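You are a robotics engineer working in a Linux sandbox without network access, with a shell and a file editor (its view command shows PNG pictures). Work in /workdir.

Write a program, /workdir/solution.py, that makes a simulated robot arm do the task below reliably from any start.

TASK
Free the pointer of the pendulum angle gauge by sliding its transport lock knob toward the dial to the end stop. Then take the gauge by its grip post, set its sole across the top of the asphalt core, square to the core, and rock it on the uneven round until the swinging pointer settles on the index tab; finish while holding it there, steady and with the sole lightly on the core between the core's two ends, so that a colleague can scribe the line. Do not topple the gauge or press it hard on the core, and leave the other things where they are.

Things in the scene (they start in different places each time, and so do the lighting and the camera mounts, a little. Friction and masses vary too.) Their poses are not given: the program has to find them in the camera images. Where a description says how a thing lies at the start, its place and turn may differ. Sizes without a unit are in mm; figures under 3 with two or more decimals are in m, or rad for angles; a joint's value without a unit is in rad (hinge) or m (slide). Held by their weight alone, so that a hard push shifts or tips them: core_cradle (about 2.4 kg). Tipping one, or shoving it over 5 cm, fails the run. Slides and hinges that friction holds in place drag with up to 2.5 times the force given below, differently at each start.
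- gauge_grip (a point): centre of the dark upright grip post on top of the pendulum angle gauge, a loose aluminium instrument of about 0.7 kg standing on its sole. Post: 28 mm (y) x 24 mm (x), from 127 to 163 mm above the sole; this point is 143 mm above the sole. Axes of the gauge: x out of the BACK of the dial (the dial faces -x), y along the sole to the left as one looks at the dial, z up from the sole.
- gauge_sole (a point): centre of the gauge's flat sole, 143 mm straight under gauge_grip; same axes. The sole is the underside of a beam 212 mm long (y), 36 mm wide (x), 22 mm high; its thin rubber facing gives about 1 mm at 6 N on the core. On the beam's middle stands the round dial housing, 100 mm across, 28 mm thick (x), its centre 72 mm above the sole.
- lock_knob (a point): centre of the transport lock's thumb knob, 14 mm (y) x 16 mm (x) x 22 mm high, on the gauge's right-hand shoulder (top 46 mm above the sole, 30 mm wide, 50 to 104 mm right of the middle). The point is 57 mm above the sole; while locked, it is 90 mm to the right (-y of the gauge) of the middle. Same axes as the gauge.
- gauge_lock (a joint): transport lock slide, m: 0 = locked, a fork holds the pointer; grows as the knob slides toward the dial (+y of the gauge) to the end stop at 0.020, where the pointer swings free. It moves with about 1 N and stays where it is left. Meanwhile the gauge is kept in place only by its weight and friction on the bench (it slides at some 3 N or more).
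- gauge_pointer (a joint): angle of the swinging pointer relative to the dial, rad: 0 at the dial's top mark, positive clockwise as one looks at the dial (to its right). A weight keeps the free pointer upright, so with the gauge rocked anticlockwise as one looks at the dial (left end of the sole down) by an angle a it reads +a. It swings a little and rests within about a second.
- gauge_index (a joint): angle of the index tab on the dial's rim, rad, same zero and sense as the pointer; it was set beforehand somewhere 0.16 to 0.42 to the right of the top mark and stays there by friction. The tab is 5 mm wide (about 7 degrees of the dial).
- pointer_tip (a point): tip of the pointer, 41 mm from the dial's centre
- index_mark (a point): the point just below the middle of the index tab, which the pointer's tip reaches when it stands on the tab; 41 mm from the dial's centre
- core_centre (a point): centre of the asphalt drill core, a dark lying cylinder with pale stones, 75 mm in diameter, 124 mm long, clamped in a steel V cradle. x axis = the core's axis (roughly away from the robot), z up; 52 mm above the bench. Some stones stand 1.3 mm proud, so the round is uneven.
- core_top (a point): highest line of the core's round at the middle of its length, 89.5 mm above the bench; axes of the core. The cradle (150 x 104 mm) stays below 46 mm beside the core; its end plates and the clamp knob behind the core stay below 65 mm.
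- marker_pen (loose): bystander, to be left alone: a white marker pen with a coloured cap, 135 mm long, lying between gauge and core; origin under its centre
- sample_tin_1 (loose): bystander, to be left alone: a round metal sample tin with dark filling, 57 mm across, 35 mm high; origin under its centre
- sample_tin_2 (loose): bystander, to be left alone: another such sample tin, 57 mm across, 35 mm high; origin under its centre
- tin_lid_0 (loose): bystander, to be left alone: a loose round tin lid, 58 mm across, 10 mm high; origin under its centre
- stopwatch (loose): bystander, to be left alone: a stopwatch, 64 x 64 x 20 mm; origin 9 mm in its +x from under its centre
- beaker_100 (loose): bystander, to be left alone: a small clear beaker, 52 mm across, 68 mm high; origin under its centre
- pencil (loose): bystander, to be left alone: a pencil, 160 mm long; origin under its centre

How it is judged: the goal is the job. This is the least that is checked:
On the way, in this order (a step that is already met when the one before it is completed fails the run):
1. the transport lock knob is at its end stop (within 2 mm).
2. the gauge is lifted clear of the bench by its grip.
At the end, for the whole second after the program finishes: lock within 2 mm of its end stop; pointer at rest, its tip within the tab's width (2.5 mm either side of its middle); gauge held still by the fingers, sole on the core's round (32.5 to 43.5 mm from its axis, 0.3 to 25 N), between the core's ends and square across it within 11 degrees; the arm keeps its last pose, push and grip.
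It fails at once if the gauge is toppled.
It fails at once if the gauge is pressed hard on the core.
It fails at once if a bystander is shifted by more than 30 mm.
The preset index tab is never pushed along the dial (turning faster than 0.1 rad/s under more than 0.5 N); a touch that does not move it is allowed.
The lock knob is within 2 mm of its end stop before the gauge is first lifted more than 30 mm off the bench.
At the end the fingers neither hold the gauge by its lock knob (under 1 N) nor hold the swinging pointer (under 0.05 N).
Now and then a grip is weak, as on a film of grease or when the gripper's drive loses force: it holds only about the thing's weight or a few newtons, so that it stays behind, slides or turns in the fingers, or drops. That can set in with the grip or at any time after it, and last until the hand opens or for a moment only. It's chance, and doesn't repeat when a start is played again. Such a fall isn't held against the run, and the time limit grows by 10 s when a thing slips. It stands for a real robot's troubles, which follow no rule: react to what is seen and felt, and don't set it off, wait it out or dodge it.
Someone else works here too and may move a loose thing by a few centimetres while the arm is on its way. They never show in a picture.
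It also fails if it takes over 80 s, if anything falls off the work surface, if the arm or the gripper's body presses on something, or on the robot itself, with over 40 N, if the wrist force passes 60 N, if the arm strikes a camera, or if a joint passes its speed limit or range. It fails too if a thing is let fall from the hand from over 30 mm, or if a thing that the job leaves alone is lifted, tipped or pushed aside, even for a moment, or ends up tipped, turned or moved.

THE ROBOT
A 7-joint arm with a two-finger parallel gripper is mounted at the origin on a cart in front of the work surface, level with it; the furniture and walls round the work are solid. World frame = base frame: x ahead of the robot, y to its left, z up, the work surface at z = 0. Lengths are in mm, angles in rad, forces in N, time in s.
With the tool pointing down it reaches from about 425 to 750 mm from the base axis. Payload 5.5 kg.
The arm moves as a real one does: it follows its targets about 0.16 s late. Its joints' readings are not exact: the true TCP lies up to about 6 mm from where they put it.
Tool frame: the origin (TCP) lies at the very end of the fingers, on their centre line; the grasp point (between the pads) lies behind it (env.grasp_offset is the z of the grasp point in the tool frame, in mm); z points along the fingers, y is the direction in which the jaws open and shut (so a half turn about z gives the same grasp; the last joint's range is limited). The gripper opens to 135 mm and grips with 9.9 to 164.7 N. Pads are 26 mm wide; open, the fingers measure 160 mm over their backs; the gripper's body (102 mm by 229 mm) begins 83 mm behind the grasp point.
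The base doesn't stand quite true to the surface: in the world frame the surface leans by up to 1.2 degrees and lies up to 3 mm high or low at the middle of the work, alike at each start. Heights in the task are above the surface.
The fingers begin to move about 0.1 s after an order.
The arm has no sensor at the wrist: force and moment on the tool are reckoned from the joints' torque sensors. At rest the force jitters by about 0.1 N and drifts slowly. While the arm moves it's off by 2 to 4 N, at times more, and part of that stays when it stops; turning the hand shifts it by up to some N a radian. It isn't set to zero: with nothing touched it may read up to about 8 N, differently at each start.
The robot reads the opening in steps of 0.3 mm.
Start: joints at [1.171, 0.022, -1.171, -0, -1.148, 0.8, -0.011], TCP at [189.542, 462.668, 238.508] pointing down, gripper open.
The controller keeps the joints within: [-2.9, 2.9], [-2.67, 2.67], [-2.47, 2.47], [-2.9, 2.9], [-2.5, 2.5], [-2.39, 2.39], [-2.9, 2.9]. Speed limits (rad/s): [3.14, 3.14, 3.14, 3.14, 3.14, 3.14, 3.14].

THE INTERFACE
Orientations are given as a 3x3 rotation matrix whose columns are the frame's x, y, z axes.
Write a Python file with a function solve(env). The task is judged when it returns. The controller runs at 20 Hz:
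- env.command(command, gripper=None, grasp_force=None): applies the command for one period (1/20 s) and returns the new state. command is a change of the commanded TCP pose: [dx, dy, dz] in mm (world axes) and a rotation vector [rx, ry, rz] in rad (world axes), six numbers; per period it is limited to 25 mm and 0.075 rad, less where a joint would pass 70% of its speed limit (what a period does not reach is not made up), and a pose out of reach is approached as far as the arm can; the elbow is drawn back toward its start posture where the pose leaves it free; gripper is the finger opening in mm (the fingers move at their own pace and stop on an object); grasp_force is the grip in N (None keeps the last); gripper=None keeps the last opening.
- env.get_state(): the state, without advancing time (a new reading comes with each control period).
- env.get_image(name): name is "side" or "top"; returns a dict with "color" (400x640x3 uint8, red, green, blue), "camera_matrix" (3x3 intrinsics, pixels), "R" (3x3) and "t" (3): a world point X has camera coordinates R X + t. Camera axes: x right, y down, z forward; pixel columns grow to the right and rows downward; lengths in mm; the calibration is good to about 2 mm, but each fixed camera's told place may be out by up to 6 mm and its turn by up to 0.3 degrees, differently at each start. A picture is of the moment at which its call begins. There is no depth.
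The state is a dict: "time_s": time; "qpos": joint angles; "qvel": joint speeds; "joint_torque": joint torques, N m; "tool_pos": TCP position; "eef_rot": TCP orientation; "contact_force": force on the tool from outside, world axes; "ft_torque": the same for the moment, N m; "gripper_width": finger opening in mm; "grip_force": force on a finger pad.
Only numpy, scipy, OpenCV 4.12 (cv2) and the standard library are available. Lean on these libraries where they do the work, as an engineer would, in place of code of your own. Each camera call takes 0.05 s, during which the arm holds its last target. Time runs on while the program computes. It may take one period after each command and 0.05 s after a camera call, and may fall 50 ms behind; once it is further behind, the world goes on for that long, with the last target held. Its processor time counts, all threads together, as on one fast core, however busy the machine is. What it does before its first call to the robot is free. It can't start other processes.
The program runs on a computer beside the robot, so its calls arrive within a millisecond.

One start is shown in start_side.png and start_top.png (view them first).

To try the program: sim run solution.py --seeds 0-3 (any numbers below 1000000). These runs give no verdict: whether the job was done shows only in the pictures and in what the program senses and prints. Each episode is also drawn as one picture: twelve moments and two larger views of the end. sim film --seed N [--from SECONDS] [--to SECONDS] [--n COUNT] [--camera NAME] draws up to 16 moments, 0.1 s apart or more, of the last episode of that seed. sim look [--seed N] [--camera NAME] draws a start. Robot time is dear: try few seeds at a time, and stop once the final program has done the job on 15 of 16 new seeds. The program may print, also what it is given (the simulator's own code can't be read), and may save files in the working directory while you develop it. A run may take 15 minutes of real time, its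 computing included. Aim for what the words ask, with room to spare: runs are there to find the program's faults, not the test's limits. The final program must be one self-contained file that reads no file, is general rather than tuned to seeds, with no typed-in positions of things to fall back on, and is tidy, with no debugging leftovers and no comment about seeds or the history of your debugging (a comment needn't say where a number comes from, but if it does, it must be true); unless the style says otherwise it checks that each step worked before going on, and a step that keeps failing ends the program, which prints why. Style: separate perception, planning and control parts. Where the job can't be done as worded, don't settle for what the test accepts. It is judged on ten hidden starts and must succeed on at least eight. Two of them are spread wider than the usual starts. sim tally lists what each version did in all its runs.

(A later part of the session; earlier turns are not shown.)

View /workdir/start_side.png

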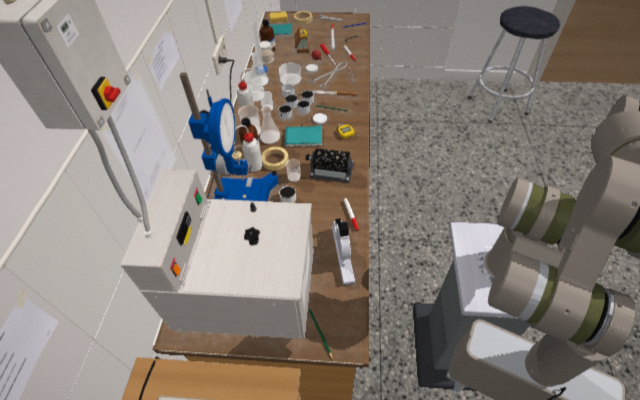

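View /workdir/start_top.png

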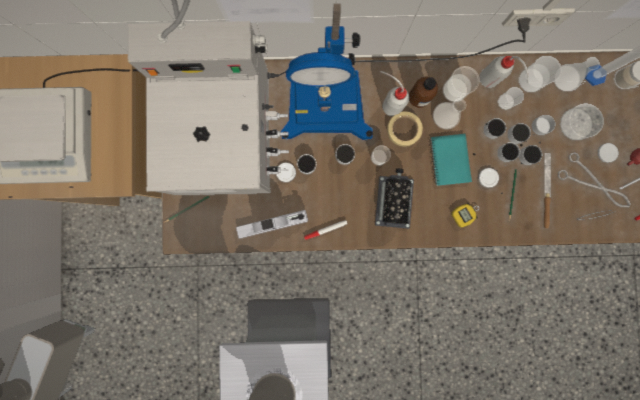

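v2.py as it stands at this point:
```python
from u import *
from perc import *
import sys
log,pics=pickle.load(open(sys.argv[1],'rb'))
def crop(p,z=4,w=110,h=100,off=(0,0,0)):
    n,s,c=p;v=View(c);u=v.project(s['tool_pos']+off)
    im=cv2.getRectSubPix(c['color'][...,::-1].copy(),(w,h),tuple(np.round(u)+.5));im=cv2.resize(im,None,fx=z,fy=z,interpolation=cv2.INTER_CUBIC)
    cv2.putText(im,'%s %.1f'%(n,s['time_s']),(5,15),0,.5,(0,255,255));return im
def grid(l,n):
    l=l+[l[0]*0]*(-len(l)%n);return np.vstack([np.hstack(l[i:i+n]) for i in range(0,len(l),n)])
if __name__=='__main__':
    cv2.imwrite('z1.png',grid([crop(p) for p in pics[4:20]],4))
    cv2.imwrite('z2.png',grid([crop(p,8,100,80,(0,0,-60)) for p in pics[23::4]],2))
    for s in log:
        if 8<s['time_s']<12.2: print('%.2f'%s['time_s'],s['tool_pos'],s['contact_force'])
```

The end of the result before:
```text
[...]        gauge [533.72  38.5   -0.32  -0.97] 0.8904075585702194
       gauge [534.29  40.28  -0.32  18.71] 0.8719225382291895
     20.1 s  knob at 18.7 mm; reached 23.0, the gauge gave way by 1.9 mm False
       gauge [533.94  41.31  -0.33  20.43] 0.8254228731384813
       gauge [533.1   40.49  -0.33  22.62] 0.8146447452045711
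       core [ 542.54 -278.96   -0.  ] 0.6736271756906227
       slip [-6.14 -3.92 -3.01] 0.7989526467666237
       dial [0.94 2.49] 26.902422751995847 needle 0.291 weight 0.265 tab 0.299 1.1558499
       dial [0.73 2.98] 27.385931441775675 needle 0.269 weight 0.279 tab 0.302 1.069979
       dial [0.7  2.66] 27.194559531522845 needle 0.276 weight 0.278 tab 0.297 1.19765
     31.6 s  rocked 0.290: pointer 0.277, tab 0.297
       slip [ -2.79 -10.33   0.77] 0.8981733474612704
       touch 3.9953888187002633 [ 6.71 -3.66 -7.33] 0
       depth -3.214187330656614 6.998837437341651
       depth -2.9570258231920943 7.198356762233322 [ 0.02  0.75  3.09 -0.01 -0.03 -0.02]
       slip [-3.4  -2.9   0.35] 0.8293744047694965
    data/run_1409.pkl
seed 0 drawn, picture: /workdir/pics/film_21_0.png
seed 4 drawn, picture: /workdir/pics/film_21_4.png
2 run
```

View /workdir/pics/film_21_4.png

```bash
cd /workdir; python3 - data/run_1408.pkl <<'E'
from v2 import *
for s in log[::2]:
    if s['time_s']>31.5: print('%.2f'%s['time_s'],s['tool_pos'],s['contact_force'],'%.1f'%s['grip_force'],s['gripper_width'])
cv2.imwrite('z1.png',grid([crop(p,4,110,100,(0,0,-60)) for p in pics[11:]][:9]+[crop(p,4,110,100,(0,0,-60)) for p in pics[-7:]],4))
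log,pics=pickle.load(open('data/run_1409.pkl','rb'))
for s in log[::6]:
    if s['time_s']<22: print('%.2f'%s['time_s'],s['tool_pos'],s['qpos'])
E
```

View /workdir/z1.png

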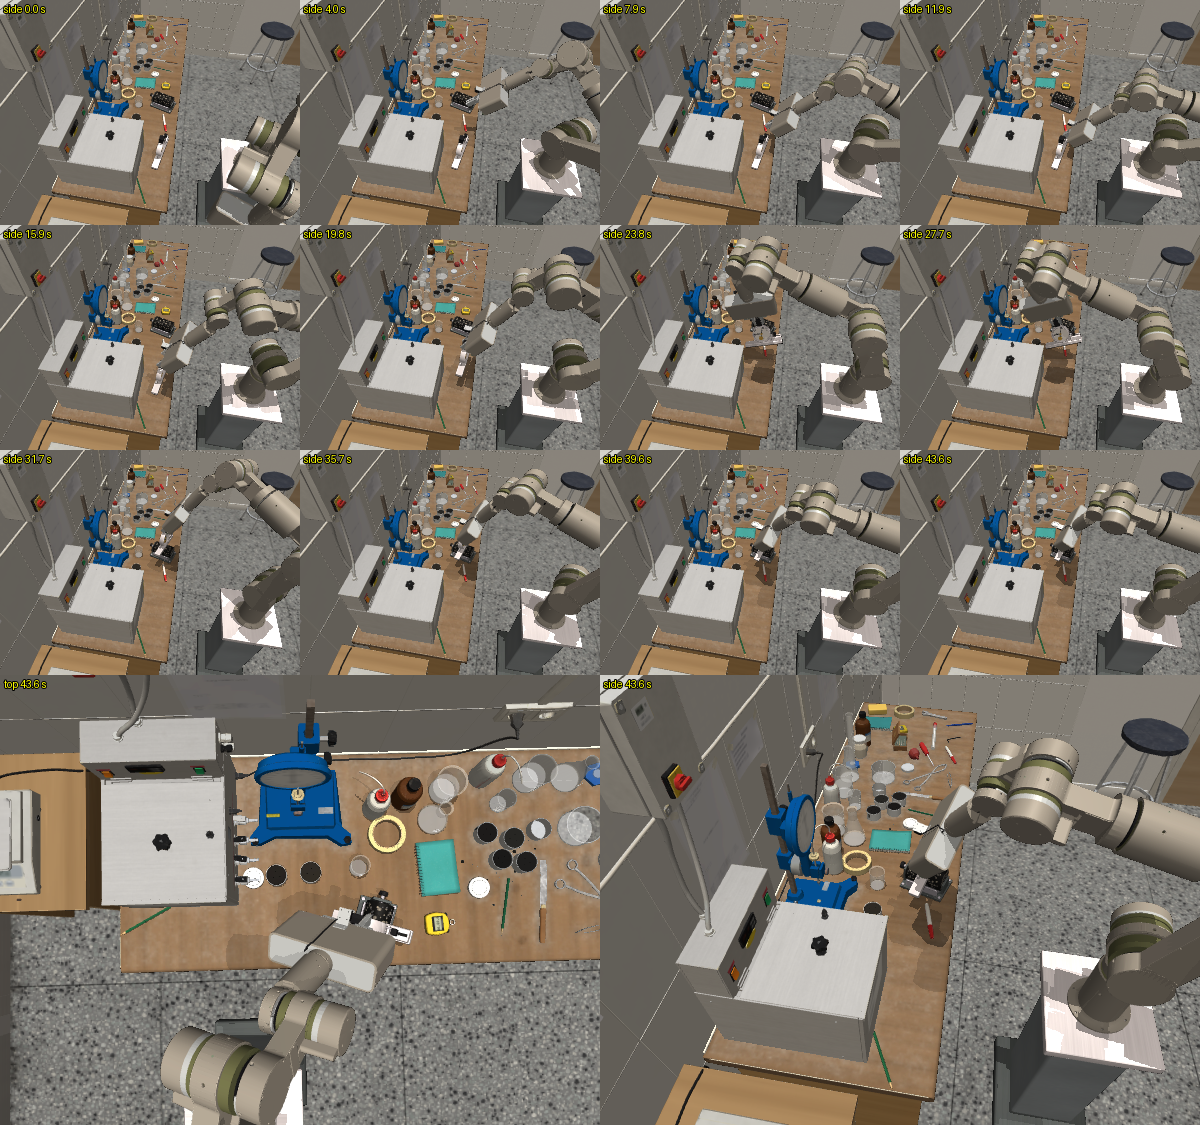

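```text
31.52 [ 543.06 -348.41  235.83] [ -4.09   4.69 -10.42] 60.0 27.648
31.62 [ 543.28 -348.64  235.99] [ -4.1    4.77 -10.42] 60.0 27.648
31.73 [ 543.41 -348.78  235.6 ] [ -4.07   4.81 -10.7 ] 60.0 27.648
31.82 [ 543.39 -348.77  234.94] [ -4.35   4.42 -10.62] 60.0 27.648
31.93 [ 543.51 -348.89  234.04] [ -4.38   3.78 -10.02] 60.0 27.648
32.02 [ 543.56 -348.92  233.26] [-4.42  4.46 -9.72] 60.0 27.648
32.12 [ 543.69 -349.04  232.83] [-5.23  3.77 -9.9 ] 60.0 27.648
32.23 [ 543.55 -348.85  232.16] [-5.38  3.87 -9.85] 60.0 27.648
32.33 [ 543.19 -348.41  231.21] [ -5.47   5.01 -11.25] 60.0 27.648
32.42 [ 543.16 -348.36  230.61] [ -5.3    4.95 -11.48] 60.0 27.648
32.52 [ 543.12 -348.29  230.  ] [ -5.38   5.17 -11.54] 60.0 27.648
32.62 [ 543.08 -348.22  229.38] [ -5.13   5.41 -11.28] 60.0 27.648
32.73 [ 543.07 -348.18  228.78] [ -4.88   5.32 -10.84] 60.0 27.648
32.83 [ 543.15 -348.21  228.31] [-5.73  5.93 -8.37] 60.0 27.648
32.92 [ 543.41 -348.47  228.18] [-6.16  6.14 -5.37] 60.0 27.648
33.02 [ 543.35 -348.71  228.21] [-5.36  6.13 -6.44] 60.0 27.648
33.12 [ 543.18 -348.59  228.11] [-5.18  5.18 -3.58] 60.0 27.648
33.23 [ 543.13 -348.53  228.07] [-4.92  4.81 -2.68] 60.0 27.648
33.33 [ 543.07 -348.46  228.02] [-4.57  4.59 -1.39] 60.0 27.648
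33.42 [ 543.   -348.39  227.98] [-4.29  4.25 -0.31] 60.0 27.648
33.52 [ 542.94 -348.32  227.94] [-3.99  3.99  1.31] 60.0 27.648
33.62 [ 543.55 -347.72  227.94] [-5.89  2.99  1.35] 60.0 27.648
33.73 [ 544.05 -347.46  227.77] [-6.24  4.55  7.12] 60.0 27.648
33.83 [ 544.65 -346.93  227.7 ] [-6.53  4.51  5.3 ] 60.0 27.648
33.92 [ 544.42 -345.96  227.94] [-4.39  3.64 -7.2 ] 60.0 27.648
34.02 [ 544.07 -344.46  227.96] [-3.24  5.08 -8.63] 60.0 27.648
34.12 [ 543.93 -343.13  227.94] [ -3.32   5.03 -10.  ] 60.0 27.648
34.23 [ 544.21 -341.75  228.05] [ -4.13   4.63 -10.17] 60.0 27.648
34.33 [ 544.73 -340.37  228.21] [-3.76  4.77 -9.98] 60.0 27.648
34.42 [ 545.2  -338.95  228.11] [ -4.55   5.74 -10.  ] 60.0 27.648
34.52 [ 545.64 -337.48  227.82] [ -4.55   4.82 -10.54] 60.0 27.648
34.62 [ 546.09 -335.95  227.4 ] [-4.1   5.3  -9.57] 60.0 27.648
34.73 [ 546.54 -334.36  226.89] [ -4.56   4.94 -10.22] 60.0 27.648
34.83 [ 547.   -332.71  226.35] [ -4.11   5.41 -11.48] 60.0 27.648
34.92 [ 547.47 -331.02  225.76] [ -3.83   4.56 -10.87] 60.0 27.648
35.02 [ 548.01 -329.31  225.2 ] [-3.49  5.46 -9.88] 60.0 27.648
35.12 [ 548.59 -327.57  224.69] [-4.3   5.97 -8.51] 60.0 27.648
35.23 [ 549.53 -326.09  224.32] [-4.02  4.99 -9.48] 60.0 27.648
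35.33 [ 550.2  -324.39  223.78] [-3.73  5.15 -9.53] 60.0 27.648
35.42 [ 550.86 -322.66  223.24] [-3.98  4.75 -9.88] 60.0 27.648
35.52 [ 551.5  -320.92  222.66] [ -4.82   5.29 -10.02] 60.0 27.648
35.62 [ 552.13 -319.2   222.06] [-4.86  5.23 -9.16] 60.0 27.648
35.73 [ 552.73 -317.5   221.43] [-4.51  6.33 -8.89] 60.0 27.648
35.83 [ 553.32 -315.83  220.8 ] [-4.84  6.66 -8.24] 60.0 27.648
35.92 [ 553.89 -314.19  220.19] [-5.13  7.15 -7.17] 60.0 27.648
36.02 [ 554.48 -312.61  219.62] [-3.8   7.12 -7.48] 60.0 27.648
36.12 [ 555.05 -311.09  219.07] [-3.71  7.98 -7.47] 60.0 27.648
36.23 [ 555.62 -309.62  218.56] [-3.51  7.54 -7.78] 60.0 27.648
36.33 [ 556.19 -308.23  218.06] [-3.86  7.52 -7.09] 60.0 27.648
36.42 [ 556.73 -306.92  217.59] [-3.2   6.66 -7.21] 60.0 27.648
36.52 [ 557.21 -305.69  217.15] [-3.62  6.8  -7.9 ] 60.0 27.648
36.62 [ 557.68 -304.56  216.8 ] [-2.95  6.09 -8.28] 60.0 27.648
36.73 [ 558.14 -303.55  216.53] [ -3.15   5.89 -10.2 ] 60.0 27.648
36.83 [ 558.58 -302.69  216.38] [ -3.17   5.45 -10.7 ] 60.0 27.648
36.92 [ 559.01 -301.95  216.33] [ -3.01   5.37 -11.2 ] 60.0 27.648
37.02 [ 558.9  -301.33  216.04] [ -2.76   5.32 -10.81] 60.0 27.648
37.12 [ 558.78 -300.87  215.72] [ -3.     5.01 -12.1 ] 60.0 27.648
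37.23 [ 558.86 -300.55  215.58] [ -2.74   5.23 -12.2 ] 60.0 27.648
37.33 [ 558.86 -300.38  215.39] [ -2.79   5.77 -11.33] 60.0 27.648
37.42 [ 558.92 -300.26  215.37] [ -2.9    5.9  -11.91] 60.0 27.648
37.52 [ 559.13 -300.06  214.91] [-2.31  5.96 -7.41] 60.0 27.648
37.62 [ 559.42 -299.62  214.57] [-2.05  6.39 -5.64] 60.0 27.648
37.73 [ 559.43 -299.    214.26] [-1.19  6.32 -5.65] 60.0 27.648
37.83 [ 558.86 -298.54  214.48] [ -1.58   6.24 -10.18] 60.0 27.648
37.92 [ 557.64 -298.45  214.68] [ -3.32   4.86 -12.51] 60.0 27.648
38.02 [ 557.43 -298.52  215.19] [ -3.55   4.85 -13.03] 60.0 27.648
38.12 [ 557.79 -298.59  216.01] [ -3.36   4.44 -12.42] 60.0 27.648
38.23 [ 557.98 -298.64  216.47] [ -3.31   3.93 -11.83] 60.0 27.648
38.33 [ 557.99 -298.64  216.49] [ -3.25   3.77 -12.19] 60.0 27.648
38.42 [ 557.98 -298.64  216.49] [ -3.24   3.72 -12.14] 60.0 27.648
38.52 [ 557.99 -298.64  216.49] [ -3.24   3.8  -12.04] 60.0 27.648
38.62 [ 557.99 -298.64  216.49] [ -3.1    3.8  -12.06] 60.0 27.648
38.73 [ 557.99 -298.64  216.49] [ -3.13   3.74 -12.1 ] 60.0 27.648
38.83 [ 557.98 -298.64  216.45] [ -2.61   3.57 -10.54] 60.0 27.648
38.92 [ 557.1  -298.71  214.73] [ -4.04   4.98 -11.39] 60.0 27.648
39.02 [ 558.5  -299.32  214.6 ] [-3.19  7.36 -6.  ] 60.0 27.648
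39.12 [ 559.12 -299.69  214.56] [-1.92  7.63 -4.66] 60.0 27.648
39.23 [ 559.16 -299.69  214.59] [-1.08  7.24 -3.91] 60.0 27.648
39.33 [ 559.16 -299.69  214.59] [-1.41  7.31 -4.01] 60.0 27.648
39.42 [ 559.16 -299.69  214.59] [-1.23  7.34 -4.  ] 60.0 27.648
39.52 [ 559.16 -299.69  214.59] [-1.18  7.21 -4.04] 60.0 27.648
39.62 [ 559.16 -299.69  214.59] [-1.06  7.45 -4.1 ] 60.0 27.648
39.73 [ 559.16 -299.68  214.59] [-1.14  7.9  -4.06] 60.0 27.648
39.83 [ 559.21 -299.71  214.8 ] [-2.16  6.68 -8.52] 60.0 27.648
39.92 [ 558.74 -299.76  215.02] [-2.62  6.01 -9.55] 60.0 27.648
40.02 [ 558.45 -299.79  215.2 ] [ -2.92   5.66 -10.23] 60.0 27.648
40.12 [ 558.04 -299.82  215.22] [ -3.29   5.68 -10.32] 60.0 27.648
40.23 [ 558.01 -299.83  215.29] [ -3.2    5.6  -10.65] 60.0 27.648
40.33 [ 558.   -299.84  215.3 ] [ -3.05   5.5  -10.8 ] 60.0 27.648
40.42 [ 558.   -299.84  215.3 ] [ -3.06   5.59 -10.72] 60.0 27.648
40.52 [ 558.   -299.84  215.3 ] [ -2.98   5.62 -10.71] 60.0 27.648
40.62 [ 558.   -299.84  215.3 ] [ -3.19   5.57 -10.85] 60.0 27.648
40.73 [ 558.   -299.84  215.3 ] [ -3.12   5.56 -10.75] 60.0 27.648
40.83 [ 558.   -299.84  215.3 ] [ -3.05   5.57 -10.64] 60.0 27.648
40.92 [ 558.   -299.84  215.3 ] [ -3.     5.67 -10.69] 60.0 27.648
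41.02 [ 558.   -299.84  215.3 ] [ -3.04   5.53 -10.67] 60.0 27.648
41.12 [ 558.   -299.84  215.29] [ -3.03   5.68 -10.76] 60.0 27.648
41.23 [ 558.   -299.84  215.3 ] [ -3.01   5.51 -10.54] 60.0 27.648
41.33 [ 557.99 -299.84  215.29] [ -3.06   5.49 -10.83] 60.0 27.648
41.42 [ 558.   -299.84  215.3 ] [ -3.05   5.45 -10.8 ] 60.0 27.648
41.52 [ 558.   -299.84  215.3 ] [ -3.     5.57 -10.87] 60.0 27.648
41.62 [ 558.   -299.84  215.29] [ -2.98   5.54 -10.85] 60.0 27.648
41.73 [ 558.   -299.84  215.3 ] [ -3.08   5.51 -10.68] 60.0 27.648
41.83 [ 558.   -299.84  215.3 ] [ -2.88   5.44 -10.77] 60.0 27.648
41.92 [ 558.   -299.84  215.3 ] [ -2.96   5.4  -10.85] 60.0 27.648
42.02 [ 558.   -299.83  215.29] [ -3.09   5.41 -10.75] 60.0 27.648
0.37 [189.37 462.36 237.96] [ 1.17  0.02 -1.17  0.   -1.15  0.8  -0.01]
0.67 [192.86 460.29 240.57] [ 1.16  0.01 -1.18 -0.   -1.15  0.79 -0.  ]
0.97 [223.68 428.51 245.33] [ 1.1  -0.08 -1.25 -0.02 -1.18  0.74  0.05]
1.27 [271.67 379.82 253.96] [ 1.   -0.2  -1.35 -0.06 -1.21  0.67  0.12]
1.57 [327.04 323.33 263.8 ] [ 0.87 -0.32 -1.43 -0.09 -1.24  0.6   0.2 ]
1.87 [378.33 270.34 272.85] [ 0.73 -0.39 -1.48 -0.11 -1.24  0.54  0.26]
2.17 [412.77 231.1  277.99] [ 0.64 -0.43 -1.51 -0.12 -1.24  0.51  0.31]
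2.47 [427.09 216.99 279.96] [ 0.6  -0.44 -1.53 -0.12 -1.23  0.49  0.32]
2.77 [440.79 173.36 276.63] [ 0.51 -0.54 -1.62 -0.13 -1.24  0.42  0.27]
3.07 [461.27  83.86 267.28] [ 0.25 -0.72 -1.79 -0.07 -1.27  0.29  0.09]
3.37 [478.96 -12.41 252.51] [-0.22 -0.86 -1.94  0.16 -1.27  0.18 -0.27]
3.67 [494.96 -87.93 241.06] [-0.66 -0.92 -2.06  0.44 -1.25  0.15 -0.62]
4.22 [ 506.29 -122.12  240.7 ] [-0.83 -0.92 -2.11  0.56 -1.23  0.15 -0.78]
4.53 [ 504.58 -118.36  203.03] [-0.84 -0.93 -2.19  0.57 -1.22  0.12 -0.82]
4.83 [ 504.35 -117.68  150.09] [-0.85 -0.95 -2.32  0.59 -1.21  0.06 -0.88]
5.12 [ 505.97 -119.74  135.49] [-0.85 -0.95 -2.35  0.6  -1.2   0.03 -0.91]
5.42 [ 507.19 -121.81  136.73] [-0.85 -0.95 -2.35  0.6  -1.2   0.02 -0.91]
5.72 [ 506.38 -120.35  135.97] [-0.85 -0.95 -2.35  0.6  -1.21  0.01 -0.91]
6.03 [ 505.63 -119.38  133.49] [-0.85 -0.95 -2.35  0.6  -1.21  0.01 -0.91]
6.33 [ 506.35 -120.24  135.56] [-0.85 -0.94 -2.35  0.6  -1.22  0.01 -0.91]
6.62 [ 506.94 -121.06  137.23] [-0.85 -0.94 -2.34  0.6  -1.22  0.   -0.91]
6.92 [ 506.88 -121.19  137.25] [-0.85 -0.94 -2.34  0.6  -1.22  0.   -0.91]
7.22 [ 506.81 -121.29  137.19] [-0.85 -0.94 -2.34  0.6  -1.22 -0.   -0.91]
7.53 [ 506.74 -121.37  137.13] [-0.85 -0.94 -2.34  0.6  -1.22 -0.   -0.91]
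7.83 [ 506.59 -121.36  136.84] [-0.86 -0.94 -2.34  0.6  -1.23 -0.   -0.91]
8.12 [ 506.9  -120.75  136.89] [-0.86 -0.94 -2.34  0.6  -1.23 -0.01 -0.91]
8.43 [ 506.73 -120.67  136.47] [-0.86 -0.93 -2.34  0.6  -1.23 -0.01 -0.92]
8.72 [ 506.58 -120.6   136.09] [-0.86 -0.93 -2.34  0.6  -1.23 -0.01 -0.92]
9.79 [ 506.19 -120.27  134.93] [-0.86 -0.93 -2.34  0.6  -1.23 -0.01 -0.92]
10.09 [ 504.03 -104.6   123.53] [-0.67 -0.92 -2.31  0.45 -1.24 -0.09 -0.64]
10.39 [495.83 -85.62 107.53] [-0.25 -0.83 -2.24  0.07 -1.25 -0.16 -0.02]
10.69 [496.85 -75.82 104.13] [-0.05 -0.77 -2.2  -0.12 -1.23 -0.13  0.3 ]
10.99 [498.82 -75.62 107.85] [-0.03 -0.77 -2.2  -0.13 -1.22 -0.11  0.32]
11.29 [499.27 -75.67 108.25] [-0.03 -0.77 -2.2  -0.14 -1.21 -0.1   0.32]
11.59 [500.84 -75.8  111.88] [-0.03 -0.77 -2.2  -0.14 -1.21 -0.09  0.32]
11.89 [501.33 -75.55 112.9 ] [-0.03 -0.78 -2.2  -0.14 -1.2  -0.09  0.33]
12.19 [499.91 -74.9  111.1 ] [-0.01 -0.78 -2.2  -0.15 -1.2  -0.08  0.36]
12.68 [498.47 -74.48 106.53] [-0.01 -0.77 -2.21 -0.16 -1.19 -0.07  0.36]
12.98 [495.96 -74.45  92.44] [-0.01 -0.77 -2.23 -0.16 -1.18 -0.08  0.37]
13.28 [498.03 -74.1   74.58] [-0.01 -0.77 -2.27 -0.16 -1.16 -0.11  0.37]
13.58 [498.52 -74.    63.18] [-0.01 -0.76 -2.29 -0.16 -1.15 -0.13  0.38]
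13.88 [498.74 -73.97  62.33] [-0.01 -0.76 -2.3  -0.16 -1.14 -0.13  0.38]
14.18 [498.77 -74.33  62.26] [-0.01 -0.76 -2.3  -0.16 -1.14 -0.13  0.38]
14.48 [498.82 -74.74  62.23] [-0.01 -0.76 -2.3  -0.16 -1.14 -0.13  0.38]
14.78 [498.94 -74.73  62.23] [-0.01 -0.76 -2.3  -0.16 -1.14 -0.13  0.38]
15.08 [498.98 -74.73  62.25] [-0.01 -0.76 -2.3  -0.16 -1.14 -0.13  0.38]
15.38 [498.9  -74.74  62.2 ] [-0.01 -0.76 -2.3  -0.16 -1.14 -0.13  0.38]
15.68 [499.2  -74.82  63.79] [-0.01 -0.76 -2.3  -0.16 -1.14 -0.12  0.38]
16.12 [499.97 -74.83  65.09] [-0.01 -0.76 -2.29 -0.16 -1.14 -0.12  0.38]
16.42 [500.92 -74.15  65.93] [ 0.   -0.76 -2.29 -0.17 -1.14 -0.12  0.39]
16.72 [503.44 -69.49  67.27] [ 0.02 -0.76 -2.29 -0.18 -1.13 -0.12  0.41]
17.02 [504.89 -64.75  65.22] [ 0.05 -0.75 -2.29 -0.2  -1.13 -0.12  0.44]
17.32 [505.67 -59.22  61.74] [ 0.07 -0.75 -2.3  -0.22 -1.12 -0.11  0.47]
17.62 [506.71 -53.88  59.11] [ 0.1  -0.74 -2.3  -0.23 -1.11 -0.11  0.51]
17.92 [508.11 -49.28  57.6 ] [ 0.12 -0.73 -2.3  -0.25 -1.11 -0.1   0.54]
18.22 [509.23 -46.29  56.8 ] [ 0.14 -0.73 -2.3  -0.26 -1.1  -0.1   0.56]
18.52 [509.82 -44.89  56.63] [ 0.14 -0.72 -2.3  -0.26 -1.1  -0.1   0.56]
18.82 [509.54 -44.78  56.14] [ 0.14 -0.72 -2.3  -0.26 -1.1  -0.1   0.56]
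19.12 [504.39 -53.6   52.85] [ 0.11 -0.73 -2.31 -0.24 -1.11 -0.1   0.52]
19.42 [502.79 -58.2   55.5 ] [ 0.08 -0.74 -2.31 -0.22 -1.12 -0.11  0.49]
19.72 [505.56 -57.94  82.81] [ 0.08 -0.76 -2.26 -0.21 -1.14 -0.08  0.47]
20.02 [505.47 -57.96 100.38] [ 0.08 -0.76 -2.22 -0.21 -1.16 -0.05  0.46]
20.57 [505.01 -58.05 108.43] [ 0.08 -0.76 -2.21 -0.21 -1.16 -0.04  0.45]
20.87 [505.81 -58.   158.13] [ 0.07 -0.77 -2.1  -0.19 -1.19  0.03  0.42]
21.17 [506.2  -57.96 202.06] [ 0.07 -0.76 -2.01 -0.19 -1.2   0.1   0.41]
21.47 [507.5  -39.78 197.8 ] [ 0.14 -0.71 -1.98 -0.22 -1.2   0.13  0.48]
21.77 [524.93   7.   194.45] [ 0.31 -0.56 -1.89 -0.3  -1.15  0.21  0.63]
```

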